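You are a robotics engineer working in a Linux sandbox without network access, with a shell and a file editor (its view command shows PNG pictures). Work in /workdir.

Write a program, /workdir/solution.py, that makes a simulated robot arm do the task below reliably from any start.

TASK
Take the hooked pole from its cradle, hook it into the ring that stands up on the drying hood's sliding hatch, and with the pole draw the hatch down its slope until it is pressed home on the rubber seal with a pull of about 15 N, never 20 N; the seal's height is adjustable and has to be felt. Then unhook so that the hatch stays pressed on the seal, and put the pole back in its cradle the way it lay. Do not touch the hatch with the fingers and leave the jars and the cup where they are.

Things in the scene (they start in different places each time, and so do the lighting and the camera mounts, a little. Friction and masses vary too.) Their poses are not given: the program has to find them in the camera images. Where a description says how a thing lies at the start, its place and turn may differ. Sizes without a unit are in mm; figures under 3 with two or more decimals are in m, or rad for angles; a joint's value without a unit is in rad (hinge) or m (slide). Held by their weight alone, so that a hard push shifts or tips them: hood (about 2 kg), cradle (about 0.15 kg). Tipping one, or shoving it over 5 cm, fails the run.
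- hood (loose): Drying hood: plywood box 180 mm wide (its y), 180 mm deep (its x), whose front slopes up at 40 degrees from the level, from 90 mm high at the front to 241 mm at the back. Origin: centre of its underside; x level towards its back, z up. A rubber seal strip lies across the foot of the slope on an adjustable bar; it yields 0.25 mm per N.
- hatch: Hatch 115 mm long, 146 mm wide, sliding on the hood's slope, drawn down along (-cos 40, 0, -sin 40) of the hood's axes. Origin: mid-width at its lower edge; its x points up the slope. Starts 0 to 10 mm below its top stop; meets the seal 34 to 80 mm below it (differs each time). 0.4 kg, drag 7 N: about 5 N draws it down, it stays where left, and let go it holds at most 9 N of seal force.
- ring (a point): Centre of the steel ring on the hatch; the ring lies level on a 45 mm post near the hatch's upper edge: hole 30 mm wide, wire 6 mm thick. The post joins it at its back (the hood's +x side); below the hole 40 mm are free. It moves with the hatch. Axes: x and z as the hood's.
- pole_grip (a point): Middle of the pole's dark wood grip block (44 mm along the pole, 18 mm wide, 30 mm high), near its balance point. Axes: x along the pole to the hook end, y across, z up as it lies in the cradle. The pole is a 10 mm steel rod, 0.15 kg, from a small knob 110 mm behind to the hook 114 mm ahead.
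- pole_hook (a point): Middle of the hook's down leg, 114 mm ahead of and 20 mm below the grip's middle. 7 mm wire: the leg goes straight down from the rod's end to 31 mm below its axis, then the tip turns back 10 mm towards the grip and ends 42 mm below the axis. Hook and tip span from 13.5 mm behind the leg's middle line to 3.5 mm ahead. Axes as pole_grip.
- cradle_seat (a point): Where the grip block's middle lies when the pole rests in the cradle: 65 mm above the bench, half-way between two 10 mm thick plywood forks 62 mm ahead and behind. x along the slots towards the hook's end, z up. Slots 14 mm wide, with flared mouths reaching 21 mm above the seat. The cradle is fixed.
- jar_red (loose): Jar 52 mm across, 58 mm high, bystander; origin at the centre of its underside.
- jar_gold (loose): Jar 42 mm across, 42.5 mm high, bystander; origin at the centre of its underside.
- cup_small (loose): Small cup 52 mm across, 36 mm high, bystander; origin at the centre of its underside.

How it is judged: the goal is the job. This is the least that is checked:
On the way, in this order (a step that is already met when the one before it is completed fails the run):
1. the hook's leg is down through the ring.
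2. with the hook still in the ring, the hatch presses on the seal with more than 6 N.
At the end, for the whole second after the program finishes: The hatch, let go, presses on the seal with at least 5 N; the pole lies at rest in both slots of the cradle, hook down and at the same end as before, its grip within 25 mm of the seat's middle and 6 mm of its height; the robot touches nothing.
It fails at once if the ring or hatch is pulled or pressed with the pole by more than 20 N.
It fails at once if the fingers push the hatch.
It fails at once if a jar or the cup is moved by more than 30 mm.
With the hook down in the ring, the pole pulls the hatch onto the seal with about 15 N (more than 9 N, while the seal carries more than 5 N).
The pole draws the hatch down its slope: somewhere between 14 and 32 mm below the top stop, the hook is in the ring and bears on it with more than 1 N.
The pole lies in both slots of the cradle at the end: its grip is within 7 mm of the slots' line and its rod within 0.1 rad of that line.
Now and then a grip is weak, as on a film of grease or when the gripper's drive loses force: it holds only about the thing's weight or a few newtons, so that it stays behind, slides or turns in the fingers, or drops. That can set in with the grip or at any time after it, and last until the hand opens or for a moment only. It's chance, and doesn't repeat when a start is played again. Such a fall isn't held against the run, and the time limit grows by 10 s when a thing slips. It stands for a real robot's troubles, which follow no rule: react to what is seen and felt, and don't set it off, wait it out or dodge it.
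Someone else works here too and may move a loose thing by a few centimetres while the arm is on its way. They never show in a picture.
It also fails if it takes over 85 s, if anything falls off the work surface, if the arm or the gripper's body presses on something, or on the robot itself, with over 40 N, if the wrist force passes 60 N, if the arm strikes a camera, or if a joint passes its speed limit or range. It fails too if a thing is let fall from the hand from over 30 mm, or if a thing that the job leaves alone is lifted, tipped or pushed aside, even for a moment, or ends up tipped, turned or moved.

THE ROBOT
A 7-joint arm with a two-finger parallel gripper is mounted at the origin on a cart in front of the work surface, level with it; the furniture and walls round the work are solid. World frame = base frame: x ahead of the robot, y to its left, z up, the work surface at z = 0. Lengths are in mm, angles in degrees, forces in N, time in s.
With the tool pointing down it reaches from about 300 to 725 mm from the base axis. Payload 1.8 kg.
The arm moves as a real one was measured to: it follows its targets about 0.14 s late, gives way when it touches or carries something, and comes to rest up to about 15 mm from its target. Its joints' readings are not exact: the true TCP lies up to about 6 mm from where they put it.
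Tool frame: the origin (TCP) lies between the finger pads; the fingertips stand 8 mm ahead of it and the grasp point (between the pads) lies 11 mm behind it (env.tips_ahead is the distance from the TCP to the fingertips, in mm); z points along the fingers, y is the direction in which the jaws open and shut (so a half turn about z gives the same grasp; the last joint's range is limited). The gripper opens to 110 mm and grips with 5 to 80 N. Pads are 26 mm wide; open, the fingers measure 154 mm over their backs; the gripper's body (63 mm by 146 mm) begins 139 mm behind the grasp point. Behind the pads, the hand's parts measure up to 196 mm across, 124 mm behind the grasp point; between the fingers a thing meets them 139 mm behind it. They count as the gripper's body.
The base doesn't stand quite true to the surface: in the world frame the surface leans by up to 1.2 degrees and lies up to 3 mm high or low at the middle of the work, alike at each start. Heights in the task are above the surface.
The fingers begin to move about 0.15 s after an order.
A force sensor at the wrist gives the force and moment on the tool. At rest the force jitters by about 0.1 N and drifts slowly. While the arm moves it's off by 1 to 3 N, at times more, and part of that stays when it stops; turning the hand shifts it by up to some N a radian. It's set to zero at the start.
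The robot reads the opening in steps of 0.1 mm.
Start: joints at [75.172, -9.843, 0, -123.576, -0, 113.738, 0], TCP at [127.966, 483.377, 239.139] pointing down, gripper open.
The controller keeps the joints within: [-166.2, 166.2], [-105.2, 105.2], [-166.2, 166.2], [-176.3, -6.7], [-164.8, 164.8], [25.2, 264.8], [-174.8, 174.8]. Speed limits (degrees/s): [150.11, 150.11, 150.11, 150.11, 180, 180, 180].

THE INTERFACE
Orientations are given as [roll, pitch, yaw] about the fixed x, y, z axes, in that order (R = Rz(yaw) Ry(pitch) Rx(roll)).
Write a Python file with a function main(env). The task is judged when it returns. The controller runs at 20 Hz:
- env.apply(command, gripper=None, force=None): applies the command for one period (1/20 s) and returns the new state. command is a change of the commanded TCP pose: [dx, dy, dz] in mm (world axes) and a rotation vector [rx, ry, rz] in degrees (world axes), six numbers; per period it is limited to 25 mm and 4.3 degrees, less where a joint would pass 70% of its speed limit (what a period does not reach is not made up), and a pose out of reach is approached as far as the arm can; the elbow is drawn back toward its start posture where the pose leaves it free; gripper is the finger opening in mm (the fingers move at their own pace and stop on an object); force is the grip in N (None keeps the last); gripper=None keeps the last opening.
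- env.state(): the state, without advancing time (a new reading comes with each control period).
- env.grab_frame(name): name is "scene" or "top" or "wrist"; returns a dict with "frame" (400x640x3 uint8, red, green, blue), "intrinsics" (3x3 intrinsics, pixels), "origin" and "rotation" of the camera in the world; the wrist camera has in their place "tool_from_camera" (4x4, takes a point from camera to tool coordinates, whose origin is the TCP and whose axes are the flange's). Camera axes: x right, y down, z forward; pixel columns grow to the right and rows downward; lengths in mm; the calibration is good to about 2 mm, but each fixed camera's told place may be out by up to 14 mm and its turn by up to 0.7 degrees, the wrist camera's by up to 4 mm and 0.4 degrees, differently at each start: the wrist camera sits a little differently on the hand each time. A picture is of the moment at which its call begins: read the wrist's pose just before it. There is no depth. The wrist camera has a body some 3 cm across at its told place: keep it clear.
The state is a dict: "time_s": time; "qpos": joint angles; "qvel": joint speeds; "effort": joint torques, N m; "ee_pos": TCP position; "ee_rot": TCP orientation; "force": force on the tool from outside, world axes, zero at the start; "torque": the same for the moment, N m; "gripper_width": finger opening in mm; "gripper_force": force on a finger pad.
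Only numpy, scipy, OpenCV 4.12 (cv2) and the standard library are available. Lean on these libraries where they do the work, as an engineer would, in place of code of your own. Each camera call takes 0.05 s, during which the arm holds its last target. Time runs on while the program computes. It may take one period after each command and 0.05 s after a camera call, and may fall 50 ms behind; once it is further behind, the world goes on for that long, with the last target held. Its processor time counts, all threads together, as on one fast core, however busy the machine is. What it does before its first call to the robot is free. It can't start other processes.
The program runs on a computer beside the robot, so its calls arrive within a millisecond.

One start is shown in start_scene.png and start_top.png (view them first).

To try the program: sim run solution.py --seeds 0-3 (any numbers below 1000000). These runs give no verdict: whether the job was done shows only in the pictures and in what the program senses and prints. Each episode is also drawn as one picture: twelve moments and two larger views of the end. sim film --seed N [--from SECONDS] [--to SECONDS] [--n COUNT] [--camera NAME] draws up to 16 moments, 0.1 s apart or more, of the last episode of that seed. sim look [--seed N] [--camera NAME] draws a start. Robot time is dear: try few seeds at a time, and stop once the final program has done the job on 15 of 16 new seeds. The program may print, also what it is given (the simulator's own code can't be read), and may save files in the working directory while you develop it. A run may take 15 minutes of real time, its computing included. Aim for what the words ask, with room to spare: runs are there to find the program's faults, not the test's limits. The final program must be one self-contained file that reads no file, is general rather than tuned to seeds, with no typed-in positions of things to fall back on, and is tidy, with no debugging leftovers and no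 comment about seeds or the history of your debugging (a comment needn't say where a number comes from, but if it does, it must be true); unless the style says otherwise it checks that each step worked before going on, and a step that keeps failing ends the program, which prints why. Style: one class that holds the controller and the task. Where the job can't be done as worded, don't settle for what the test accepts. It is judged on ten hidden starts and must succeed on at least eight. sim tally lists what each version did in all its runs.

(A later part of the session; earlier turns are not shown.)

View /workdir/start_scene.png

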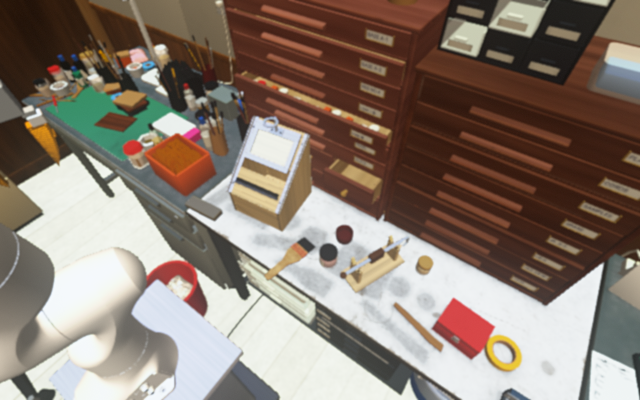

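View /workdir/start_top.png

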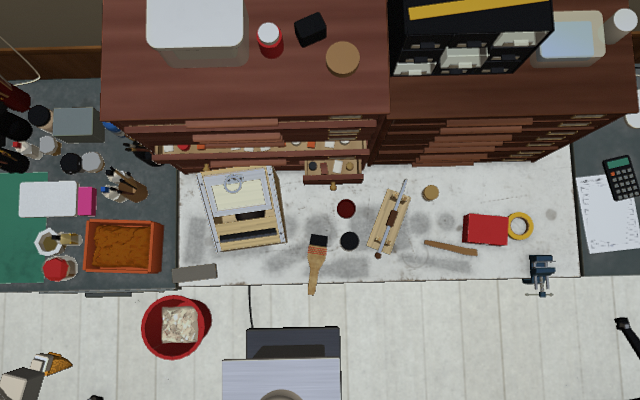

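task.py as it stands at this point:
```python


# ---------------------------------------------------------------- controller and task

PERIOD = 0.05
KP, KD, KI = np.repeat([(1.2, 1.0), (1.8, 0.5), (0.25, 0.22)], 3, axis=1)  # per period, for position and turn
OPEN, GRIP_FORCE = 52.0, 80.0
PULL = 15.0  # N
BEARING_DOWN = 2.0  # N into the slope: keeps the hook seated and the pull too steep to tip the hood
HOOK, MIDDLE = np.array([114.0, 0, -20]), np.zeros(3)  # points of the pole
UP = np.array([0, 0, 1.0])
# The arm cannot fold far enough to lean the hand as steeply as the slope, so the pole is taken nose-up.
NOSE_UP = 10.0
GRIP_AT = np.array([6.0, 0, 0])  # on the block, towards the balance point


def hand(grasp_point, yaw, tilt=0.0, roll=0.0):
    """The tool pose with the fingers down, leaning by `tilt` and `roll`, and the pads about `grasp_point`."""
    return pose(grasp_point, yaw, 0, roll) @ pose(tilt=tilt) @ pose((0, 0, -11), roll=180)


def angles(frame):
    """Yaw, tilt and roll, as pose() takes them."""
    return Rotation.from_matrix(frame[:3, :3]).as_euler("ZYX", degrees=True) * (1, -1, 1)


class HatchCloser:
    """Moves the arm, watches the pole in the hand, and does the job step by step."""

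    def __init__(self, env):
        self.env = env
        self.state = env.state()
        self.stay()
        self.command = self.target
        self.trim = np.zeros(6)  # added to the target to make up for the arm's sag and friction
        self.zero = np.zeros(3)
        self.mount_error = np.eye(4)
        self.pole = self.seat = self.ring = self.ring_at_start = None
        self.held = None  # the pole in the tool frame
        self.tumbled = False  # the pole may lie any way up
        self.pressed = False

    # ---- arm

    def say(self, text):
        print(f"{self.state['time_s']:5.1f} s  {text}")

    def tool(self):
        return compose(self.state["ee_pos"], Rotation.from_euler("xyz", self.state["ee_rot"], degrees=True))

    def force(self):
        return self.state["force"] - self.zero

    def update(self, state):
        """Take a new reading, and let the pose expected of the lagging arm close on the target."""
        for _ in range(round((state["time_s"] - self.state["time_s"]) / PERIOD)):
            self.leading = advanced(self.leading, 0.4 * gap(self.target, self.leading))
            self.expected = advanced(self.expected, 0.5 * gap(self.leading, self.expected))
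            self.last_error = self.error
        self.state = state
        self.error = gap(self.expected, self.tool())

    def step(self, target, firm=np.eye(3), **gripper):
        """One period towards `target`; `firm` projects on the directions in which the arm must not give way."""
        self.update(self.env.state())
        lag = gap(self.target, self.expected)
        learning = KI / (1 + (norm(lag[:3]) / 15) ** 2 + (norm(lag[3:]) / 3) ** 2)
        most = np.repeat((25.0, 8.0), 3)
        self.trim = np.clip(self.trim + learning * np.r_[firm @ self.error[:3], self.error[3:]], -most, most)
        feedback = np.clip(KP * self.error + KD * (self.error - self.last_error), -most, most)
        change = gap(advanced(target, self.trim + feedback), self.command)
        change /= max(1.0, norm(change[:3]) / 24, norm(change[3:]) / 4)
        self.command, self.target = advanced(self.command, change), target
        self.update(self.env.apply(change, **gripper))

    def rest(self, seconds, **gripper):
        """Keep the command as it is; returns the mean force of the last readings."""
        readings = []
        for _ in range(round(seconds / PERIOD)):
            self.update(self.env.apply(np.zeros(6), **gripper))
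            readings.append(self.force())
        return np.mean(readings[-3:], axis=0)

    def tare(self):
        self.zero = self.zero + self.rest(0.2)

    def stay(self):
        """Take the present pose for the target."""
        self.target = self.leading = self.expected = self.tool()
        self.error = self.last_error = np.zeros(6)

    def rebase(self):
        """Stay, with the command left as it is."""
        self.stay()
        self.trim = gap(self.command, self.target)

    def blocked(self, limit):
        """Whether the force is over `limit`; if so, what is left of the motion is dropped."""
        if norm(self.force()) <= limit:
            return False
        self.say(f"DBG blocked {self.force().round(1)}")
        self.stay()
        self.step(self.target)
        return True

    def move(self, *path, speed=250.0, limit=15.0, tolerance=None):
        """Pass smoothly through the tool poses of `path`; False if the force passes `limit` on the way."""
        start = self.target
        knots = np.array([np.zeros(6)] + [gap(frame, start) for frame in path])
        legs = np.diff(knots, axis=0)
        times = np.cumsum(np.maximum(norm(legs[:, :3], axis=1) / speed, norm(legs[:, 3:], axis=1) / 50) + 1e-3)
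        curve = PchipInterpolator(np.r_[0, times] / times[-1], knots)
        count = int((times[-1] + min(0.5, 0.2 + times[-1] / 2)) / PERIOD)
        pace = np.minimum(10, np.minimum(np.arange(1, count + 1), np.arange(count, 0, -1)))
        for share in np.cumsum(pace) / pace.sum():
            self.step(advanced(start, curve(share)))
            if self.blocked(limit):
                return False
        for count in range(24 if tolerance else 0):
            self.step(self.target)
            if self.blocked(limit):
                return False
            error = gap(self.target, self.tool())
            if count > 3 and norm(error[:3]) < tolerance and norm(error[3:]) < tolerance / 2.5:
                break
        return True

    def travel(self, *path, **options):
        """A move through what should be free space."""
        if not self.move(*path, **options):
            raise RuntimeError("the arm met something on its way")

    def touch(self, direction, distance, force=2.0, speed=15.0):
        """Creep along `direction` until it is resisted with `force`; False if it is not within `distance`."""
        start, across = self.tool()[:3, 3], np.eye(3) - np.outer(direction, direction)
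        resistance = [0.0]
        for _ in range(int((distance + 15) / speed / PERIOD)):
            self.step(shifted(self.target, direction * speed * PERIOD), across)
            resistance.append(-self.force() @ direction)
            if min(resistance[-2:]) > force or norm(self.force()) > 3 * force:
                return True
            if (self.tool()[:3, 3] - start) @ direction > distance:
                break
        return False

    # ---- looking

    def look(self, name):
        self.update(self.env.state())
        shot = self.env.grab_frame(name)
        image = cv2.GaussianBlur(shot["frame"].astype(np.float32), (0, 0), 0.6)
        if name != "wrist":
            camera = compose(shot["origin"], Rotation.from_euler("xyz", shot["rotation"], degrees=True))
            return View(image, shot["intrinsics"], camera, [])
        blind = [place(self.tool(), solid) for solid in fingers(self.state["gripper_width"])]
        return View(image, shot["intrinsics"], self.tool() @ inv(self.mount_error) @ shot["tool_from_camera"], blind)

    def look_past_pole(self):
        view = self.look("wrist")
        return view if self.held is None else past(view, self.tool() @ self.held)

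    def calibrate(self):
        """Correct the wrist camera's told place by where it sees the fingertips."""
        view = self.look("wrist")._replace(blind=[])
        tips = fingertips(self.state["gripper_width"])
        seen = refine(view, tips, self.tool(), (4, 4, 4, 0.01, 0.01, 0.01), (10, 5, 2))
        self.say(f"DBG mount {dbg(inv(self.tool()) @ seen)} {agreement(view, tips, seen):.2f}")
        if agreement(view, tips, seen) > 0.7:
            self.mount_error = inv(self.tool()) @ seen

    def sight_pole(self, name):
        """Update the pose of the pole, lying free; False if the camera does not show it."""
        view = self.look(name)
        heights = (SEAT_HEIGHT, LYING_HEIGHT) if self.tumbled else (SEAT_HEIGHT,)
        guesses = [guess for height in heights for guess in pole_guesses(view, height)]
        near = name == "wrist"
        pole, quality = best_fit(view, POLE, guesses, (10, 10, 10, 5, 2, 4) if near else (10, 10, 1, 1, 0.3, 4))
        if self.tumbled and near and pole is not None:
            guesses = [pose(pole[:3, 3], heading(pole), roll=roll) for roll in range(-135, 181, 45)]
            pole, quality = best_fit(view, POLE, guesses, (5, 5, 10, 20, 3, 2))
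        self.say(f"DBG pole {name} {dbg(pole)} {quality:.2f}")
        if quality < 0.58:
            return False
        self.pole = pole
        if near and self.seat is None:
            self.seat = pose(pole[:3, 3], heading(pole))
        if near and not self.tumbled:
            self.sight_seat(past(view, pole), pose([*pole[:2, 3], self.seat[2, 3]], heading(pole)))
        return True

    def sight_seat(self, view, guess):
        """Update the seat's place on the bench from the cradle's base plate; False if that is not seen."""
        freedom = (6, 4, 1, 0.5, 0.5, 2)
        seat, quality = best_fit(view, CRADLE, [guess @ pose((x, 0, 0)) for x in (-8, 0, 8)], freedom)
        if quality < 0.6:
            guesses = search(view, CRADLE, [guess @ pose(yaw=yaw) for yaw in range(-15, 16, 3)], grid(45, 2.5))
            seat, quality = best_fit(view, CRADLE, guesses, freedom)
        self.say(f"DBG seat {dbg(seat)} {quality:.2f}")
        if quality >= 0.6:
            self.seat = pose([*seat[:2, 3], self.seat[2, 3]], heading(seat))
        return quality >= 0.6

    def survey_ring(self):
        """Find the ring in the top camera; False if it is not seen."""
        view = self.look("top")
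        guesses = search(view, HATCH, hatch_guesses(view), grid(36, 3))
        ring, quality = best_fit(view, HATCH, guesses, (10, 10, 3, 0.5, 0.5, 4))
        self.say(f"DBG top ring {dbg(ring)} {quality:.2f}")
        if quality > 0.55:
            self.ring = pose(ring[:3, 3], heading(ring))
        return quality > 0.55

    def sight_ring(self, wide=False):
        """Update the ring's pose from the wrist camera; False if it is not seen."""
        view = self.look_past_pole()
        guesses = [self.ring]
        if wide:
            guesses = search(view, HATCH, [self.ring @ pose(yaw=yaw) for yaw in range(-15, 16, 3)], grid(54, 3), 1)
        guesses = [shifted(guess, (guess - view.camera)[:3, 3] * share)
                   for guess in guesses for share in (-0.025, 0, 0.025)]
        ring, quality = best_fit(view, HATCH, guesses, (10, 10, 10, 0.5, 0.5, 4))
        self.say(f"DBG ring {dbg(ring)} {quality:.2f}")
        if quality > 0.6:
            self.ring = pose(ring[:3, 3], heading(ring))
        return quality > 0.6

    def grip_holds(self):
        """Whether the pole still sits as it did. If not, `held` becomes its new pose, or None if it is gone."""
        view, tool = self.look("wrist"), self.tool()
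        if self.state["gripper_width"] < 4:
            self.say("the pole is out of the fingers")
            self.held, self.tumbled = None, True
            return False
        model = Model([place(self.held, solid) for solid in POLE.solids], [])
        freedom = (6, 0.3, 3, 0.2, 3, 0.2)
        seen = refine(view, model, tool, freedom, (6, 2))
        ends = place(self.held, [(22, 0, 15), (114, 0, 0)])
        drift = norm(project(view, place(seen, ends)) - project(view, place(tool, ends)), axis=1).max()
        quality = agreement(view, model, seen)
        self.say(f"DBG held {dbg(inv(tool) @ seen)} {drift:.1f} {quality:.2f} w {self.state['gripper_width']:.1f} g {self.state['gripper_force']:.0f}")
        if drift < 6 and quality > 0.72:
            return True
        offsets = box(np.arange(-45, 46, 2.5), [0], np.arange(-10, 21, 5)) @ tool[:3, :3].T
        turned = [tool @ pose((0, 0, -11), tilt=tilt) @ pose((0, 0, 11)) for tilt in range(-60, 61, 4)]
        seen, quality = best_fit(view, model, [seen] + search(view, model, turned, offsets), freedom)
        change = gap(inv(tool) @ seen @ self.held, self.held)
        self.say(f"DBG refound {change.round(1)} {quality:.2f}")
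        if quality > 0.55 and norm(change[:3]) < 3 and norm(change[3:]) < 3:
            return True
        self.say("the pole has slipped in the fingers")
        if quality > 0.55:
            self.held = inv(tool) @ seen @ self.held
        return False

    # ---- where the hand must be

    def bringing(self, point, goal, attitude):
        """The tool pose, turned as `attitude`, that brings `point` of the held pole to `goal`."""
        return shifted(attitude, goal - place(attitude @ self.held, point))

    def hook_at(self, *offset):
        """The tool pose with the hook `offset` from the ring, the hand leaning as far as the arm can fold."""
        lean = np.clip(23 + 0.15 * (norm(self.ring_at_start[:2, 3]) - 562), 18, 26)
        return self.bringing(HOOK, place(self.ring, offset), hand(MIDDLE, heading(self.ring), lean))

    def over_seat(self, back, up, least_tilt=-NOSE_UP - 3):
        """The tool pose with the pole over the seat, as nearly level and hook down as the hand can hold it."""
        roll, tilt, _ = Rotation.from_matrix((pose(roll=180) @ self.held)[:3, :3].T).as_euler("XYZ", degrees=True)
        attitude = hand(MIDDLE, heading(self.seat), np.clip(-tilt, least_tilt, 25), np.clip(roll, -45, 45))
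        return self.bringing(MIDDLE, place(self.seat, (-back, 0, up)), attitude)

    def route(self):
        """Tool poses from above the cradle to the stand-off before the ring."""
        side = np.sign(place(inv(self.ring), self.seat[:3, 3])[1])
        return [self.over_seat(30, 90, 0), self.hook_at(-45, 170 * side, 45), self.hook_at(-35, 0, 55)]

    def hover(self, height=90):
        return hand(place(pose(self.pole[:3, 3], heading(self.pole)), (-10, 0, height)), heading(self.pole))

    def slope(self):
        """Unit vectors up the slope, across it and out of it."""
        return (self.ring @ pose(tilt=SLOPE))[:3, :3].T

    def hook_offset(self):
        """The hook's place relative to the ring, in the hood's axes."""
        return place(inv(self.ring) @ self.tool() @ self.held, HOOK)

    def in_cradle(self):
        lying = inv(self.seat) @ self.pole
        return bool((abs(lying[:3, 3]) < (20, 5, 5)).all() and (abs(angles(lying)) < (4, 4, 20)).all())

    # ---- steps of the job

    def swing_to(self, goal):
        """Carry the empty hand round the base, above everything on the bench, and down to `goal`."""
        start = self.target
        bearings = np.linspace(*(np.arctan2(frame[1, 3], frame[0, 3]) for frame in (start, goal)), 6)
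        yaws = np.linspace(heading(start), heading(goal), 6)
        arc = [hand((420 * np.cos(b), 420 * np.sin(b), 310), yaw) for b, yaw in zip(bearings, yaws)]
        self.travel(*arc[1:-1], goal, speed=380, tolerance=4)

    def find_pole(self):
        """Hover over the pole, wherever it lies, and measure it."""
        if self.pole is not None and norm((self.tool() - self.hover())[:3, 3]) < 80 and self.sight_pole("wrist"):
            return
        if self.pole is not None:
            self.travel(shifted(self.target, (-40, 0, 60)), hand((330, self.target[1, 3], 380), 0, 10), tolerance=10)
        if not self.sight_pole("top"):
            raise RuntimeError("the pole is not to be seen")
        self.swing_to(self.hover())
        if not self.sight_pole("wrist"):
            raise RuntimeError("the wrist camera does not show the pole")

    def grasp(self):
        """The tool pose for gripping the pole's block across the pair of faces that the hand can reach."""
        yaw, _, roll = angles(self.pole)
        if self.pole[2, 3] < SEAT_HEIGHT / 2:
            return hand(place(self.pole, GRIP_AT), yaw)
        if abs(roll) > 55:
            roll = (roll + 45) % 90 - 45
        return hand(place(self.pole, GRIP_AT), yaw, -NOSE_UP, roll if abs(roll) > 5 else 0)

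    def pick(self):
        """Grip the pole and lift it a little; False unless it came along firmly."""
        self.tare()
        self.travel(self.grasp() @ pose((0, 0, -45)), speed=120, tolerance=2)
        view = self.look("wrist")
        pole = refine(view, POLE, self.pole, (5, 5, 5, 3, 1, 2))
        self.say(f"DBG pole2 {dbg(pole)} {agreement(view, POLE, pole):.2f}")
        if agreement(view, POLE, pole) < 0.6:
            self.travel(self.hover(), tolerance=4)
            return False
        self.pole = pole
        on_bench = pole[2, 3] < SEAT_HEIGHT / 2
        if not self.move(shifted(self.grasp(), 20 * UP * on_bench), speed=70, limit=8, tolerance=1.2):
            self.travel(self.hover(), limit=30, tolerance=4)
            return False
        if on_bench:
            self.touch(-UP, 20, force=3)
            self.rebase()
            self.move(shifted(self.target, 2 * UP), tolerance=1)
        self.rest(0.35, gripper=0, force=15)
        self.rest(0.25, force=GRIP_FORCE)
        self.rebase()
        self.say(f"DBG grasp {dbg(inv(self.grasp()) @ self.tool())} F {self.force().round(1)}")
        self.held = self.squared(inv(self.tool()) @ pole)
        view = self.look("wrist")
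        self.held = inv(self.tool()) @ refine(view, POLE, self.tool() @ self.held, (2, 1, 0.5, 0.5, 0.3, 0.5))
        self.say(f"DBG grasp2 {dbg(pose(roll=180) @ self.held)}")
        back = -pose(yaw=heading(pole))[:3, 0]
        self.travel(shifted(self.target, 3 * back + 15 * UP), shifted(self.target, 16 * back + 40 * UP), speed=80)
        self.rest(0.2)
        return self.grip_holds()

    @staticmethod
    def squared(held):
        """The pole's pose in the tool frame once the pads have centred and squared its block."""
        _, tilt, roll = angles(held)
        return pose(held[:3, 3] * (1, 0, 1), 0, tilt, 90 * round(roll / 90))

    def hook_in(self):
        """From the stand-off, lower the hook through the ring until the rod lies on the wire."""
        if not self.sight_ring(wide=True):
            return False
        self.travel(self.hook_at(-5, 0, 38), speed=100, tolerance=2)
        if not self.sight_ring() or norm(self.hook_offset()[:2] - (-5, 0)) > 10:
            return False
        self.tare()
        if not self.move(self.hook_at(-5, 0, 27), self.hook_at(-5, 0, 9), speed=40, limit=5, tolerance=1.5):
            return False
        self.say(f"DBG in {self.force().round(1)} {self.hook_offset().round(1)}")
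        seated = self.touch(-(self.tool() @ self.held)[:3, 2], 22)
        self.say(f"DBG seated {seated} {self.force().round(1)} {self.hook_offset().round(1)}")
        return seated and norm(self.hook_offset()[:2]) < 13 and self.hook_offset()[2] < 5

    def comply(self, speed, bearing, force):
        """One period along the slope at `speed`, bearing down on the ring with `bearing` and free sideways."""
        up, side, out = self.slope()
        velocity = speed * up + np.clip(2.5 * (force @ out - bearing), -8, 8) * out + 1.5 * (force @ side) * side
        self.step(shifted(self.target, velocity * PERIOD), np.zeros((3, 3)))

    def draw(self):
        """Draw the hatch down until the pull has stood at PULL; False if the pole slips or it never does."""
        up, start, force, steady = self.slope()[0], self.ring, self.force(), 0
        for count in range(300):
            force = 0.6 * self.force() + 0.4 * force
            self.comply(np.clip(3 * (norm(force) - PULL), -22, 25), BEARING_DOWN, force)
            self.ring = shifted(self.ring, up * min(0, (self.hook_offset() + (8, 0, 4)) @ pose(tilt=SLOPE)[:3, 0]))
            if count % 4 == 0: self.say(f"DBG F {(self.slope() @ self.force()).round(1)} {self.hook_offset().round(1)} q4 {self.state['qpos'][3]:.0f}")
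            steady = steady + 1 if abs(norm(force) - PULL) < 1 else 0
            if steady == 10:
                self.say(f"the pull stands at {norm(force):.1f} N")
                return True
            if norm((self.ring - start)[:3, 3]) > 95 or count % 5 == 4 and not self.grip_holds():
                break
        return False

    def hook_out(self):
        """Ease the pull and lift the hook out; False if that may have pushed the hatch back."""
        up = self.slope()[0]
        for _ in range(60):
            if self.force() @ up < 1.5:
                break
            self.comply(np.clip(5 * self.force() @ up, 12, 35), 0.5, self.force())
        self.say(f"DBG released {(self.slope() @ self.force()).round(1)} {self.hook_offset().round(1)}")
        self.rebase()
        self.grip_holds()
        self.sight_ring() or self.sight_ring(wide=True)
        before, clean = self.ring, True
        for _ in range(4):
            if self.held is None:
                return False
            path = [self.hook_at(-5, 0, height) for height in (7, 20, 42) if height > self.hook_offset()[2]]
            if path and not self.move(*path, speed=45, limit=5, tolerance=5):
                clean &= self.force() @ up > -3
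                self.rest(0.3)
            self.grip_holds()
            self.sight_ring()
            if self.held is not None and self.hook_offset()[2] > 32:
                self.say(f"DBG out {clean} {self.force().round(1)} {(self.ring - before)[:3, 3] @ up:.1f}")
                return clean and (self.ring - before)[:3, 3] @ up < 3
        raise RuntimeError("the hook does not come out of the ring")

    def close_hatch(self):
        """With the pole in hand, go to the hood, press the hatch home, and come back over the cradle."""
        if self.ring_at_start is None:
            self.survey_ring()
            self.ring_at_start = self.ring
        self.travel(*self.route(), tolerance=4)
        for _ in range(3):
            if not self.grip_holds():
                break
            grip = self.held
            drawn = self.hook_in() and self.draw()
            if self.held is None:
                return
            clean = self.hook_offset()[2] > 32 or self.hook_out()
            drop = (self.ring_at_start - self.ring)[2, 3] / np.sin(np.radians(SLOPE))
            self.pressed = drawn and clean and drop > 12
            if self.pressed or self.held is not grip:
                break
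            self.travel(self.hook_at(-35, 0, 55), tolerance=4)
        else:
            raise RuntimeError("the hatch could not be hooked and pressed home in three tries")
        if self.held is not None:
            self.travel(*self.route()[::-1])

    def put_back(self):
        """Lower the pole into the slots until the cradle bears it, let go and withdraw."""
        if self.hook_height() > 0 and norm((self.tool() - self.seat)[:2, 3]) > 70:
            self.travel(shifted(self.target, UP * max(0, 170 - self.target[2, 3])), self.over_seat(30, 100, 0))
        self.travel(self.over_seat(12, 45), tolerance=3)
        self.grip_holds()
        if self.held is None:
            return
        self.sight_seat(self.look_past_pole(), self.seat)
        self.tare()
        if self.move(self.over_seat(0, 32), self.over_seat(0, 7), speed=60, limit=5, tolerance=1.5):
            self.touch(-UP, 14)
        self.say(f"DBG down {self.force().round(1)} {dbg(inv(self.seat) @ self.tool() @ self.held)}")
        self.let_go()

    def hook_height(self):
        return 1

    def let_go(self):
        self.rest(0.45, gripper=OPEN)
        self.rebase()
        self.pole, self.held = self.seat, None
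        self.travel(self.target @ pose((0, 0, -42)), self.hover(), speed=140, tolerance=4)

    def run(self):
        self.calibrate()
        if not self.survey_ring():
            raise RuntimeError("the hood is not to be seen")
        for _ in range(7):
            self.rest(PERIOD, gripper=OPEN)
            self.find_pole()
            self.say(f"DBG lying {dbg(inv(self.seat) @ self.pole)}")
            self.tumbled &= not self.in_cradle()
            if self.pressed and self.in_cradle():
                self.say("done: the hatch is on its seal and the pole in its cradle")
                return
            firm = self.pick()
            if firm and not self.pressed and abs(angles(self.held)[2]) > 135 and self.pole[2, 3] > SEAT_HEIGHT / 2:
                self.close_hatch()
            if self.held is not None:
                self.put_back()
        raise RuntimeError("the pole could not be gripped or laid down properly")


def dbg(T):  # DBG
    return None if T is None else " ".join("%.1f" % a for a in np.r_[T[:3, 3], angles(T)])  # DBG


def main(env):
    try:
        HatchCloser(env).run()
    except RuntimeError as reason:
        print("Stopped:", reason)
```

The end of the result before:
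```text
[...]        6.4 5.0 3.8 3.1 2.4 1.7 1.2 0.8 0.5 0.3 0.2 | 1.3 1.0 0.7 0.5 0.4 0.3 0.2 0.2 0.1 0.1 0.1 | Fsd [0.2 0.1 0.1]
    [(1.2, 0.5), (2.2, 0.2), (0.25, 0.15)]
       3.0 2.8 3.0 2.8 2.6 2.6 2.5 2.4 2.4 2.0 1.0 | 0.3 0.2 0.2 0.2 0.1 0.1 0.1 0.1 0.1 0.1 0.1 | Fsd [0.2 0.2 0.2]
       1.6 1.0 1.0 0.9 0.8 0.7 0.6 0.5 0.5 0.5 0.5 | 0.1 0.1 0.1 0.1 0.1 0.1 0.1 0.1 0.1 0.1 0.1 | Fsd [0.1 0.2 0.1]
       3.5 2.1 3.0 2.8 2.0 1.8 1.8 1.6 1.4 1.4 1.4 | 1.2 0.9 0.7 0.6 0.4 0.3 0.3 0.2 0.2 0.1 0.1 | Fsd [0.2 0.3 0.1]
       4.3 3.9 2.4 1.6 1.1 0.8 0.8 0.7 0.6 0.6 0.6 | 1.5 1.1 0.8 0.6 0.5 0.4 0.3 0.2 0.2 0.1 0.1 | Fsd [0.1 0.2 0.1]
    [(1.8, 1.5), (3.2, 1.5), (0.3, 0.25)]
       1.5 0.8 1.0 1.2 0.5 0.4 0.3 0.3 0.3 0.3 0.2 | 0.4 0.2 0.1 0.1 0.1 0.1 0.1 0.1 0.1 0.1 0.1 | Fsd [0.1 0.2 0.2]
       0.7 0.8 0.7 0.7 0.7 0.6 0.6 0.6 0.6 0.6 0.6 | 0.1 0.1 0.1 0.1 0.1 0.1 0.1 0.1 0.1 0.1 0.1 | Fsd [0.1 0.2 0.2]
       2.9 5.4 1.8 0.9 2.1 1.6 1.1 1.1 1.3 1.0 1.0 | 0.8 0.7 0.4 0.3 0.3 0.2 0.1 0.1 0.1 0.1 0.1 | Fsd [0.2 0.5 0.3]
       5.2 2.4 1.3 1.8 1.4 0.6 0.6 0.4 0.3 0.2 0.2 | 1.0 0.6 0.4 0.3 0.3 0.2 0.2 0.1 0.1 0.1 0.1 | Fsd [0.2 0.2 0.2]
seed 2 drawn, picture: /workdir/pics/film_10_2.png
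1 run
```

```bash
cd /workdir; python3 - <<'E'
s=open('task.py').read()
def rep(a,b):
    global s
    assert a in s,a
    s=s.replace(a,b)
rep("[(1.2, 1.0), (1.8, 0.5), (0.25, 0.22)]","[(1.5, 1.3), (2.8, 1.2), (0.28, 0.24)]")
rep('''            error = gap(self.target, self.tool())
            if count > 3 and norm(error[:3]) < tolerance and norm(error[3:]) < tolerance / 2.5:
                break
''','''            error = gap(self.target, self.tool())
            arrived = arrived + 1 if norm(error[:3]) < tolerance and norm(error[3:]) < tolerance / 2.5 else 0
            if arrived == 3:
                break
''')
rep("        for count in range(24 if tolerance else 0):","        arrived = 0\n        for _ in range(30 if tolerance else 0):")
rep("self.hook_at(-5, 0, 27), self.hook_at(-5, 0, 9), speed=40, limit=5, tolerance=1.5","self.hook_at(-5, 0, 22), self.hook_at(-7, 0, 8), speed=35, limit=5, tolerance=2")
rep("(8, 0, 4)","(5, 0, 7)")
rep("self.travel(self.over_seat(12, 45), tolerance=3)","self.travel(self.over_seat(12, 45), tolerance=4)")
rep('''        if self.move(self.over_seat(0, 32), self.over_seat(0, 7), speed=60, limit=5, tolerance=1.5):
            self.touch(-UP, 14)''','''        if (self.move(self.over_seat(0, 26), speed=80, limit=5, tolerance=1.5)
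                and self.move(self.over_seat(0, 6), speed=30, limit=4, tolerance=3)):
            self.touch(-UP, 14, speed=12)''')
rep("if self.hook_height() > 0 and norm(","if norm(")
rep('''    def hook_height(self):
        return 1

''','')
rep('''self.say(f"DBG held {dbg''','''(drift > 2.5 or quality < .8) and self.say(f"DBG held {dbg''')
rep("if count % 4 == 0:","if count % 8 == 0:")
open('task.py','w').write(s)
E
cat vis.py task.py rec.py > dev.py; sim run dev.py --seeds 2-5 > o.txt; cat o.txt
```

```text
seed 2: ran (35.67 s, 0.57 s of it while the program computed)
  peaks (forces smoothed over 0.04 s; joint_speed as a share of its limit): {'wrist_N': 13.95, 'joint_speed': 0.47}
  printed:
      0.0 s  DBG mount -3.1 1.4 -0.3 0.0 -0.0 -0.0 0.90
      0.1 s  DBG top ring 588.8 77.8 284.2 1.8 0.3 0.2 0.80
      0.2 s  DBG pole top 469.1 -324.8 65.0 -20.6 0.0 0.2 0.91
      3.7 s  DBG pole wrist 460.5 -324.6 62.5 -20.2 -0.1 0.3 0.95
      3.7 s  DBG seat 463.2 -325.7 62.2 -20.2 -0.1 0.0 0.92
      3.7 s  DBG lying -2.9 0.1 0.0 0.1 -0.1 0.3
      5.3 s  DBG pole2 460.3 -324.3 62.9 -20.1 0.3 0.4 0.94
      7.6 s  DBG grasp -0.3 1.7 1.5 -0.0 0.1 -0.0 F [-0.3 -0.2  1.2]
      7.6 s  DBG grasp2 -5.8 0.0 11.4 -0.1 10.5 -0.0
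      8.9 s  DBG top ring 589.0 77.8 284.2 1.8 0.3 0.2 0.79
     11.9 s  DBG ring 575.2 77.5 285.3 1.9 0.7 -0.2 0.89
     13.0 s  DBG ring 575.3 77.9 285.4 2.0 0.6 -0.1 0.91
     14.8 s  DBG in [-0.6  0.3  0.5] [-7.3  0.3  7.7]
     15.9 s  DBG seated True [-2.1 -0.8  2.9] [ 1.5 -1.4 -3.7]
     16.0 s  DBG F [-0.2 -1.8  4.2] [ 1.7 -1.2 -3.8] q4 -158
     16.4 s  DBG F [ 1.9 -1.4  5.4] [ 1.2 -0.8 -4.7] q4 -158
     16.9 s  DBG F [ 4.7 -0.7  2.7] [-4.6 -0.2 -7. ] q4 -159
     17.4 s  DBG F [4.9 0.5 2.5] [-4.8 -0.2 -7.2] q4 -160
     17.9 s  DBG F [4.6 0.1 2. ] [-4.8 -0.3 -7.2] q4 -162
     18.4 s  DBG F [5.  0.  2.2] [-4.7 -0.3 -7.4] q4 -163
     18.8 s  DBG F [5.  0.5 1.4] [-4.7 -0.3 -7.4] q4 -165
     19.3 s  DBG F [ 4.7 -0.   2.4] [-4.6 -0.4 -7.5] q4 -166
     19.8 s  DBG F [ 9.  -0.5  1.5] [-5.6 -0.4 -6.3] q4 -167
     20.3 s  DBG F [12.1 -0.4  1.2] [-5.7 -0.3 -6.2] q4 -168
     20.8 s  DBG F [12.9 -0.2  1.7] [-5.6 -0.4 -6.2] q4 -168
     21.2 s  DBG F [13.6 -0.1  2.4] [-5.6 -0.4 -6.3] q4 -168
     21.7 s  DBG F [15.  -0.2  2.7] [-5.6 -0.4 -6.3] q4 -168
     22.0 s  the pull stands at 15.5 N
     23.1 s  DBG released [1.2 0.1 0.8] [-3.5 -2.  -5.2]
     23.1 s  DBG ring 539.4 77.3 254.1 2.1 0.7 -0.2 0.83
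     24.9 s  DBG ring 539.4 77.0 254.9 1.9 0.8 -0.2 0.83
     24.9 s  DBG out True [ 0.  -0.6  0.3] 0.5
     28.2 s  DBG seat 463.4 -325.8 62.1 -20.2 -0.1 0.0 0.94
     28.7 s  DBG blocked [-1.8  3.1 -3.8]
     28.8 s  DBG down [-0.4  1.4 -2.1] -15.3 6.1 36.8 0.1 -0.8 0.6
     30.7 s  DBG pole wrist 375.8 -61.3 65.0 109.1 0.2 1.1 0.19
     32.4 s  DBG pole top 461.0 -319.6 65.0 -20.6 0.0 0.1 0.97
     34.2 s  DBG pole wrist 452.1 -319.4 62.4 -20.2 0.1 0.3 0.97
     34.2 s  DBG seat 463.5 -325.6 62.0 -20.4 0.1 -0.1 0.91
     34.2 s  DBG lying -12.9 1.8 -0.1 0.1 0.1 0.3
     34.2 s  done: the hatch is on its seal and the pole in its cradle
    DBG saved d/r_95399.pkl
seed 3: ran (37.82 s, 0.47 s of it while the program computed)
  peaks (forces smoothed over 0.04 s; joint_speed as a share of its limit): {'wrist_N': 14.15, 'joint_speed': 0.48}; upsets: ['hood was moved 25 mm at 11.2 s']
  printed:
      0.0 s  DBG mount -0.3 0.7 -2.0 -0.0 0.0 0.0 0.95
      0.1 s  DBG top ring 577.0 146.0 283.4 5.1 0.0 -0.2 0.87
      0.1 s  DBG pole top 476.8 -252.8 65.0 -7.0 0.0 0.1 0.97
      3.5 s  DBG pole wrist 478.0 -236.7 64.0 -6.6 0.0 0.8 0.96
      3.5 s  DBG seat 477.6 -236.0 64.9 -6.6 0.0 -0.0 0.90
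      3.5 s  DBG lying 0.4 -0.7 0.0 -0.0 0.0 0.8
      5.8 s  DBG pole2 478.1 -236.8 64.7 -6.7 0.2 0.6 0.92
      7.8 s  DBG grasp -1.3 2.4 0.2 0.1 -0.0 -0.0 F [-1.  -0.1  4.4]
      7.8 s  DBG grasp2 -4.7 0.1 10.0 0.0 10.3 0.2
      9.1 s  DBG top ring 576.9 146.0 283.4 5.1 0.1 -0.3 0.87
     11.8 s  DBG ring 561.3 183.0 284.4 5.9 0.5 1.1 0.90
     13.2 s  DBG ring 561.5 182.8 284.2 5.2 0.6 0.1 0.92
     15.9 s  DBG in [ 0.2 -0.9 -0.5] [-6.4 -1.9  8.3]
     17.0 s  DBG seated True [-2.6 -0.7  1.9] [ 1.1 -1.  -2.8]
     17.1 s  DBG F [-0.6  0.1  3.4] [ 1.4 -0.6 -2.5] q4 -155
     17.5 s  DBG F [-0.   0.6  4.5] [ 0.2  1.8 -4.1] q4 -155
     18.0 s  DBG F [4.1 0.6 2.9] [-4.5  3.8 -6.1] q4 -156
     18.5 s  DBG F [4.1 0.6 2.3] [-5.2  3.7 -6.7] q4 -157
     19.0 s  DBG F [4.1 0.4 2. ] [-5.3  3.8 -6.7] q4 -159
     19.5 s  DBG F [ 4.1 -0.1  2. ] [-5.1  3.8 -6.8] q4 -160
     19.9 s  DBG F [4.2 0.2 2.2] [-5.2  3.8 -6.7] q4 -162
     20.4 s  DBG F [ 3.4 -0.1  2. ] [-5.1  3.8 -6.9] q4 -163
     20.9 s  DBG F [4.6 0.6 2. ] [-5.1  3.9 -6.9] q4 -164
     21.4 s  DBG F [4.  0.  1.8] [-5.1  3.9 -6.9] q4 -166
     21.9 s  DBG F [5.4 0.1 1.3] [-5.  4. -7.] q4 -167
     22.3 s  DBG F [ 9.6 -0.2  1.2] [-6.   4.1 -5.8] q4 -168
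     22.8 s  DBG F [11.7 -1.3  3. ] [-6.2  4.5 -5.5] q4 -169
     23.3 s  DBG F [13.3 -1.   2.4] [-6.2  4.4 -5.5] q4 -169
     23.8 s  DBG F [14.5 -0.5  3.2] [-6.2  4.4 -5.6] q4 -169
     24.1 s  the pull stands at 14.8 N
     24.9 s  DBG released [1.2 1.  0.5] [-6.8  1.6 -4.1]
     25.0 s  DBG ring 503.4 178.7 236.6 5.4 0.5 -0.1 0.87
     26.7 s  DBG ring 506.3 179.1 233.0 5.6 -0.2 0.4 0.94
     26.7 s  DBG out True [-0.2  0.2 -0.8] -0.1
     30.3 s  DBG seat 477.7 -236.5 62.1 -6.9 -0.3 0.2 0.92
     34.6 s  DBG down [-0.1  0.3  3.8] 0.1 -0.5 0.8 0.0 0.0 0.0
     36.4 s  DBG pole wrist 477.8 -236.9 63.9 -6.9 -0.1 -0.1 0.95
     36.4 s  DBG seat 477.7 -236.4 65.2 -6.9 -0.0 -0.1 0.90
     36.4 s  DBG lying 0.2 -0.5 -0.0 0.0 -0.1 -0.1
     36.4 s  done: the hatch is on its seal and the pole in its cradle
    DBG saved d/r_295.pkl
seed 4: ran (36.23 s, 0.53 s of it while the program computed)
  peaks (forces smoothed over 0.04 s; joint_speed as a share of its limit): {'wrist_N': 13.64, 'joint_speed': 0.37}
  printed:
      0.0 s  DBG mount 0.7 0.8 2.5 -0.0 0.0 0.0 0.96
      0.1 s  DBG top ring 569.7 127.3 285.5 13.8 0.2 -0.0 0.87
      0.2 s  DBG pole top 446.8 -319.2 65.0 -6.0 -0.0 0.1 1.00
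      3.8 s  DBG pole wrist 459.5 -326.0 62.8 -4.8 0.2 0.8 0.95
      3.8 s  DBG seat 460.6 -326.0 62.0 -4.8 -0.1 0.1 0.94
      3.8 s  DBG lying -1.1 -0.1 0.0 0.0 0.2 0.8
      6.2 s  DBG pole2 459.6 -326.2 63.6 -4.8 0.3 0.6 0.91
      8.3 s  DBG grasp -0.5 -0.4 0.4 -0.0 -0.0 -0.0 F [-0.8  1.4  5.2]
      8.3 s  DBG grasp2 -5.2 0.1 10.4 0.2 10.4 0.2
      9.7 s  DBG top ring 569.6 127.4 285.4 13.8 0.3 -0.0 0.87
     12.5 s  DBG ring 578.8 127.3 279.7 15.0 -1.0 0.8 0.87
     14.1 s  DBG ring 574.6 127.3 284.1 14.3 0.7 -0.3 0.89
     16.3 s  DBG in [-0.2  0.6 -0.3] [-7.   2.   7.9]
     17.4 s  DBG seated True [-2.3  0.6  2.8] [ 0.6  1.1 -2.2]
     17.4 s  DBG F [0.4 0.5 3.2] [ 0.9  0.8 -1.9] q4 -157
     17.9 s  DBG F [ 1.7 -0.5  5.9] [ 0.2 -0.4 -4.2] q4 -157
     18.4 s  DBG F [ 4.8 -1.1  1.6] [-5.3 -0.5 -5.9] q4 -158
     18.8 s  DBG F [ 4.8 -0.3  1.7] [-5.6 -0.5 -6.3] q4 -159
     19.3 s  DBG F [ 5.1 -0.4  1.4] [-5.6 -0.5 -6.3] q4 -161
     19.8 s  DBG F [4.8 0.9 2.5] [-5.5 -0.5 -6.5] q4 -163
     20.3 s  DBG F [5.3 0.4 1.5] [-5.5 -0.5 -6.4] q4 -164
     20.8 s  DBG F [ 4.3 -0.1  1.9] [-5.3 -0.5 -6.6] q4 -166
     21.2 s  DBG F [8.1 0.2 1.6] [-6.4 -0.6 -5.4] q4 -167
     21.2 s  DBG held 0.4 0.0 0.6 -0.0 -1.3 -0.0 0.5 0.79 w 15.6 g 80
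     21.7 s  DBG F [12.2  0.4  1.2] [-6.6 -0.4 -5. ] q4 -168
     22.2 s  DBG F [13.3  0.3  1.7] [-6.5 -0.4 -5.2] q4 -168
     22.7 s  DBG F [13.9  0.2  2.1] [-6.5 -0.4 -5.2] q4 -168
     23.2 s  DBG F [14.9  0.1  2.8] [-6.4 -0.4 -5.3] q4 -167
     23.3 s  the pull stands at 15.2 N
     24.3 s  DBG released [1.3 0.3 0.9] [-5.4  0.5 -4.4]
     24.3 s  DBG ring 537.3 118.4 251.5 14.6 0.5 -0.3 0.83
     26.1 s  DBG ring 537.3 118.1 251.7 14.4 0.6 -0.3 0.93
     26.1 s  DBG out True [0.2 0.3 0. ] 0.1
     29.7 s  DBG seat 461.2 -325.9 62.0 -4.9 -0.2 0.1 0.95
     33.0 s  DBG down [-0.7  0.2  2.7] -0.1 -0.2 1.0 0.2 -0.1 -0.0
     34.8 s  DBG pole wrist 460.9 -326.2 63.0 -4.8 0.1 0.1 0.93
     34.8 s  DBG seat 460.8 -325.9 62.4 -4.9 -0.2 0.1 0.96
     34.8 s  DBG lying 0.2 -0.3 0.3 0.0 0.1 0.1
     34.8 s  done: the hatch is on its seal and the pole in its cradle
    DBG saved d/r_7272.pkl
seed 5: ran (36.1 s, 0.55 s of it while the program computed)
  peaks (forces smoothed over 0.04 s; joint_speed as a share of its limit): {'wrist_N': 13.69, 'joint_speed': 0.46}
  printed:
      0.0 s  DBG mount 2.4 1.6 0.5 0.0 -0.0 -0.0 0.92
      0.1 s  DBG top ring 587.0 137.1 283.9 6.1 0.2 -0.2 0.86
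      0.2 s  DBG pole top 490.2 -353.9 65.0 -21.5 -0.0 0.1 0.98
      3.7 s  DBG pole wrist 494.6 -353.0 62.6 -20.7 -0.1 0.5 0.94
      3.7 s  DBG seat 502.2 -355.3 62.3 -20.6 -0.0 0.1 0.96
      3.7 s  DBG lying -8.0 -0.5 0.0 -0.1 -0.1 0.5
      5.7 s  DBG pole2 494.6 -352.8 62.9 -20.7 0.2 0.5 0.89
      8.0 s  DBG grasp -0.6 -1.6 0.3 -0.0 0.0 0.0 F [-1.4  1.3  5.4]
      8.0 s  DBG grasp2 -5.1 -0.1 10.2 0.0 10.4 0.0
      9.3 s  DBG top ring 587.0 137.1 284.0 6.1 0.3 -0.2 0.86
     12.4 s  DBG ring 586.4 142.4 280.6 6.6 0.1 0.3 0.88
     15.0 s  DBG ring 585.9 142.5 281.1 6.8 0.2 0.6 0.86
     16.7 s  DBG in [ 0.3  0.4 -0.1] [-7.5  1.2  7.5]
     17.5 s  DBG seated True [-1.5 -1.   2.3] [-1.7 -0.5  0.9]
     17.5 s  DBG F [ 0.4 -1.2  2.2] [-1.3 -1.   1.2] q4 -155
     18.0 s  DBG F [ 2.5 -1.9  4.7] [-1.8 -0.8 -0.6] q4 -155
     18.5 s  DBG F [ 5.4 -1.3  2.2] [-7.3 -0.5 -2.9] q4 -156
     18.9 s  DBG F [ 5.6 -0.3  2.1] [-7.9 -0.5 -3.6] q4 -157
     19.4 s  DBG F [ 5.4 -0.5  1.9] [-7.9 -0.6 -3.5] q4 -159
     19.9 s  DBG F [ 5.2 -0.7  1.9] [-7.7 -0.6 -3.7] q4 -160
     20.4 s  DBG F [ 8.2 -0.4  1.1] [-8.3 -0.7 -3.1] q4 -162
     20.9 s  DBG F [11.8 -0.6  1.7] [-8.7 -0.8 -2.6] q4 -162
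     21.3 s  DBG F [13.5 -0.6  1.7] [-8.6 -0.8 -2.7] q4 -162
     21.8 s  DBG F [14.4 -0.1  1.9] [-8.5 -0.8 -2.8] q4 -162
     22.3 s  DBG F [14.9  0.2  1.9] [-8.6 -0.9 -2.8] q4 -162
     22.4 s  the pull stands at 15.1 N
     23.5 s  DBG released [ 1.  -0.3 -0. ] [-6.  -3.1 -1.7]
     23.5 s  DBG ring 558.3 140.0 263.3 6.3 0.9 -0.1 0.87
     25.3 s  DBG ring 560.8 139.5 259.5 7.0 0.2 0.7 0.90
     25.3 s  DBG out True [ 0.6 -0.7 -0.4] -0.6
     29.2 s  DBG seat 502.4 -355.2 62.5 -20.6 0.0 0.0 0.97
     32.6 s  DBG down [ 0.1 -0.1  3.1] -0.1 0.0 0.6 0.1 -0.0 -0.0
     34.6 s  DBG pole wrist 502.3 -355.4 62.7 -20.9 0.1 0.1 0.95
     34.6 s  DBG seat 502.7 -355.1 62.6 -20.6 -0.0 0.0 0.96
     34.6 s  DBG lying -0.2 -0.5 0.1 -0.2 0.1 0.1
     34.6 s  done: the hatch is on its seal and the pole in its cradle
    DBG saved d/r_6666.pkl
seed 2 drawn, picture: /workdir/pics/film_14_2.png
seed 3 drawn, picture: /workdir/pics/film_14_3.png
seed 4 drawn, picture: /workdir/pics/film_14_4.png
seed 5 drawn, picture: /workdir/pics/film_14_5.png
4 run
```

```bash
cd /workdir; cat > ed.py <<'E'
class Ed:
    def __init__(s,f): s.f=f;s.s=open(f).read()
    def rep(s,a,b):
        assert a in s.s,a
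        s.s=s.s.replace(a,b)
    def cut(s,a,b,new):
        i=s.s.index(a);j=s.s.index(b,i+1);s.s=s.s[:i]+new+s.s[j:]
    def save(s): open(s.f,'w').write(s.s)
E
python3 - <<'E'
from ed import *
e=Ed('task.py')
e.cut('    def rest(','    def stay(','''    def rest(self, seconds, firm=FIRM, **gripper):
        """Hold the target; returns the mean force of the last readings."""
        readings = []
        for _ in range(round(seconds / PERIOD)):
            self.step(self.target, firm, **gripper)
            readings.append(self.force())
        return np.mean(readings[-5:], axis=0)

    def tare(self):
        self.zero = self.zero + self.rest(0.35)

''')
e.rep("firm=np.eye(3)","firm=FIRM");e.rep("np.zeros((3, 3))","SOFT")
e.rep("UP = np.array([0, 0, 1.0])\n","UP = np.array([0, 0, 1.0])\nFIRM, SOFT = np.eye(3), np.zeros((3, 3))\n")
e.rep('''        self.rest(0.35, gripper=0, force=15)
        self.rest(0.25, force=GRIP_FORCE)''','''        self.rest(0.35, SOFT, gripper=0, force=15)
        self.rest(0.25, SOFT, force=GRIP_FORCE)''')
e.rep("self.rest(0.45, gripper=OPEN)","self.rest(0.45, SOFT, gripper=OPEN)")
e.cut("        self.travel(self.over_seat(12, 45)","    def let_go",'''        for _ in range(3):
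            self.travel(self.over_seat(10, 45), tolerance=3)
            self.grip_holds()
            if self.held is None:
                return
            self.sight_seat(self.look_past_pole(), self.seat)
            self.tare()
            if (self.move(self.over_seat(0, 26), speed=60, limit=6, tolerance=1.5)
                    and self.move(self.over_seat(0, 6), speed=30, limit=4, tolerance=3)):
                self.touch(-UP, 12, speed=12)
            lying = inv(self.seat) @ self.tool() @ self.held
            self.say(f"DBG down {self.force().round(1)} {dbg(lying)}")
            if lying[2, 3] < min(25, 4 + FORK_DISTANCE * abs(lying[2, 0])):
                return self.let_go()
        raise RuntimeError("the pole does not go down into the slots")

''')
e.rep("NOSE_UP = 10.0\n","NOSE_UP = 10.0\nFORK_DISTANCE = 67.0  # from the seat to a fork's outer face\n")
e.rep('''            drawn = self.hook_in() and self.draw()
''','''            hooked = self.hook_in()
            before = self.ring
            drawn = hooked and self.draw()
''')
e.rep('''            drop = (self.ring_at_start - self.ring)[2, 3] / np.sin(np.radians(SLOPE))
            self.pressed = drawn and clean and drop > 12
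''','''            self.travelled += (before - self.ring)[:3, 3] @ self.slope()[0]
            self.pressed = drawn and clean and self.travelled > 15
            self.say(f"the hatch has come down {self.travelled:.0f} mm" + (" and is home" if self.pressed else ""))
''')
e.rep("        self.pressed = False\n","        self.travelled = 0.0  # how far the hatch has been drawn\n        self.pressed = False\n")
e.rep("if count % 8 == 0:","if count % 20 == 8:")
e.save()
E
cat vis.py task.py rec.py > dev.py; sim run dev.py --seeds 6-13 > o.txt; grep -E "^seed.*ran|peaks|Stopped|blocked|slip|out of|stands|come down|done|down \[|grasp |saved|Error|held|seated" o.txt
```

```text
seed 6: ran (37.08 s, 0.53 s of it while the program computed)
  peaks (forces smoothed over 0.04 s; joint_speed as a share of its limit): {'wrist_N': 13.97, 'joint_speed': 0.4}
      7.9 s  DBG grasp 0.3 0.1 0.9 0.0 0.0 -0.0 F [-0.4  1.4  3.9]
     17.4 s  DBG seated True [-1.6 -0.1  1.6] [-1.3 -1.2  0.9]
     23.6 s  the pull stands at 15.0 N
     26.5 s  the hatch has come down 54 mm and is home
     33.8 s  DBG down [0. 1. 5.] 0.2 0.4 0.3 -0.0 -0.0 0.0
     35.6 s  done: the hatch is on its seal and the pole in its cradle
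    DBG saved d/r_3965.pkl
seed 7: ran (35.65 s, 0.95 s of it while the program computed)
  peaks (forces smoothed over 0.04 s; joint_speed as a share of its limit): {'wrist_N': 12.91, 'joint_speed': 0.42}
      7.5 s  DBG grasp 0.0 0.3 1.2 0.0 0.0 -0.0 F [-0.6  0.5  2.9]
     17.2 s  DBG seated True [-1.1 -0.4  2.3] [ 0.7  0.2 -3.1]
     17.8 s  DBG held 1.6 0.1 1.6 0.1 -1.7 0.0 2.6 0.81 w 14.7 g 80
     30.0 s  the pull stands at 14.3 N
     32.2 s  DBG blocked [-4.5 -0.5  3.7]
     32.8 s  DBG blocked [-5.1 -0.6  3.7]
     33.3 s  DBG blocked [-4.9 -0.7  3.8]
     33.8 s  DBG blocked [-4.9 -0.6  3.8]
    Stopped: the hook does not come out of the ring
    DBG saved d/r_98665.pkl
seed 8: ran (37.86 s, 1.41 s of it while the program computed)
  peaks (forces smoothed over 0.04 s; joint_speed as a share of its limit): {'wrist_N': 12.51, 'joint_speed': 0.44}
      7.5 s  DBG grasp -0.0 0.4 1.0 -0.0 -0.0 -0.0 F [-1.4  0.8  3.7]
     16.0 s  DBG seated True [-2.1  0.1  1.3] [-2.   1.3  1.6]
     33.7 s  DBG blocked [-6.2 -1.3  3.1]
     34.1 s  the hatch has come down 95 mm
     35.0 s  the hatch has come down 95 mm
     35.8 s  the hatch has come down 95 mm
    Stopped: the hatch could not be hooked and pressed home in three tries
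    DBG saved d/r_99473.pkl
seed 9: ran (34.29 s, 0.44 s of it while the program computed)
  peaks (forces smoothed over 0.04 s; joint_speed as a share of its limit): {'wrist_N': 14.11, 'joint_speed': 0.47}
      7.3 s  DBG grasp 0.3 0.1 0.9 -0.0 0.0 -0.0 F [-0.8  1.2  3.8]
     15.8 s  DBG seated True [-1.9 -0.7  2.6] [ 1.1 -1.4 -2.4]
     16.3 s  DBG held 0.4 0.2 0.3 0.0 -1.5 0.0 1.2 0.73 w 15.6 g 80
     16.9 s  DBG held 0.3 0.1 0.3 0.0 -1.4 0.0 1.2 0.80 w 15.6 g 80
     19.3 s  DBG held 0.3 0.2 0.7 -0.0 -1.5 0.0 1.3 0.78 w 15.6 g 80
     19.6 s  DBG held 0.2 0.1 0.7 -0.0 -1.8 0.0 1.5 0.78 w 15.6 g 80
     19.9 s  DBG held 0.2 0.1 1.0 -0.0 -2.0 0.0 1.7 0.79 w 15.6 g 80
     20.7 s  the pull stands at 15.3 N
     23.6 s  the hatch has come down 30 mm and is home
     31.0 s  DBG down [-0.1  0.7  3.5] -0.0 -0.2 0.6 0.1 -0.0 -0.0
     32.8 s  done: the hatch is on its seal and the pole in its cradle
    DBG saved d/r_7051.pkl
seed 10: ran (35.79 s, 0.49 s of it while the program computed)
  peaks (forces smoothed over 0.04 s; joint_speed as a share of its limit): {'wrist_N': 13.88, 'joint_speed': 0.38}
      7.5 s  DBG grasp 0.1 0.0 0.9 0.0 0.0 -0.0 F [-0.5  0.7  3.9]
     17.2 s  DBG seated True [-3.4  0.1  3.1] [ 0.5  0.2 -3.4]
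     22.4 s  the pull stands at 15.2 N
     25.2 s  the hatch has come down 36 mm and is home
     32.6 s  DBG down [-0.9 -0.1  4.7] 0.2 0.1 0.5 0.1 0.0 -0.0
     34.4 s  done: the hatch is on its seal and the pole in its cradle
    DBG saved d/r_91492.pkl
seed 11: ran (34.86 s, 0.41 s of it while the program computed)
  peaks (forces smoothed over 0.04 s; joint_speed as a share of its limit): {'wrist_N': 13.92, 'joint_speed': 0.55}
      7.2 s  DBG grasp 0.2 0.1 0.7 -0.0 0.0 0.0 F [0.1 0.5 3.9]
     15.7 s  DBG seated True [-2.  -0.8  2.7] [ 2.3 -1.1 -4.7]
     22.2 s  the pull stands at 15.1 N
     25.0 s  the hatch has come down 65 mm and is home
     31.6 s  DBG down [-0.   0.6  2.6] -0.2 -0.2 3.9 0.0 -0.0 -0.1
     33.4 s  done: the hatch is on its seal and the pole in its cradle
    DBG saved d/r_1110.pkl
seed 12: ran (37.75 s, 0.45 s of it while the program computed)
  peaks (forces smoothed over 0.04 s; joint_speed as a share of its limit): {'wrist_N': 13.63, 'joint_speed': 0.45}
      7.5 s  DBG grasp 0.1 -0.1 0.9 -0.0 0.0 -0.0 F [-0.1  0.4  3.8]
     17.4 s  DBG seated True [-2.7 -1.6  3.1] [ 0.6 -0.9 -2.8]
     24.4 s  the pull stands at 15.1 N
     27.1 s  the hatch has come down 69 mm and is home
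     34.5 s  DBG down [0.1 0.6 5.6] -0.1 0.3 0.5 -0.0 -0.0 -0.0
     36.3 s  done: the hatch is on its seal and the pole in its cradle
    DBG saved d/r_94966.pkl
seed 13: ran (4.65 s)
  peaks (forces smoothed over 0.04 s; joint_speed as a share of its limit): {'wrist_N': 3.05, 'joint_speed': 0.35}
    Stopped: the wrist camera does not show the pole
    DBG saved d/r_1080.pkl
```

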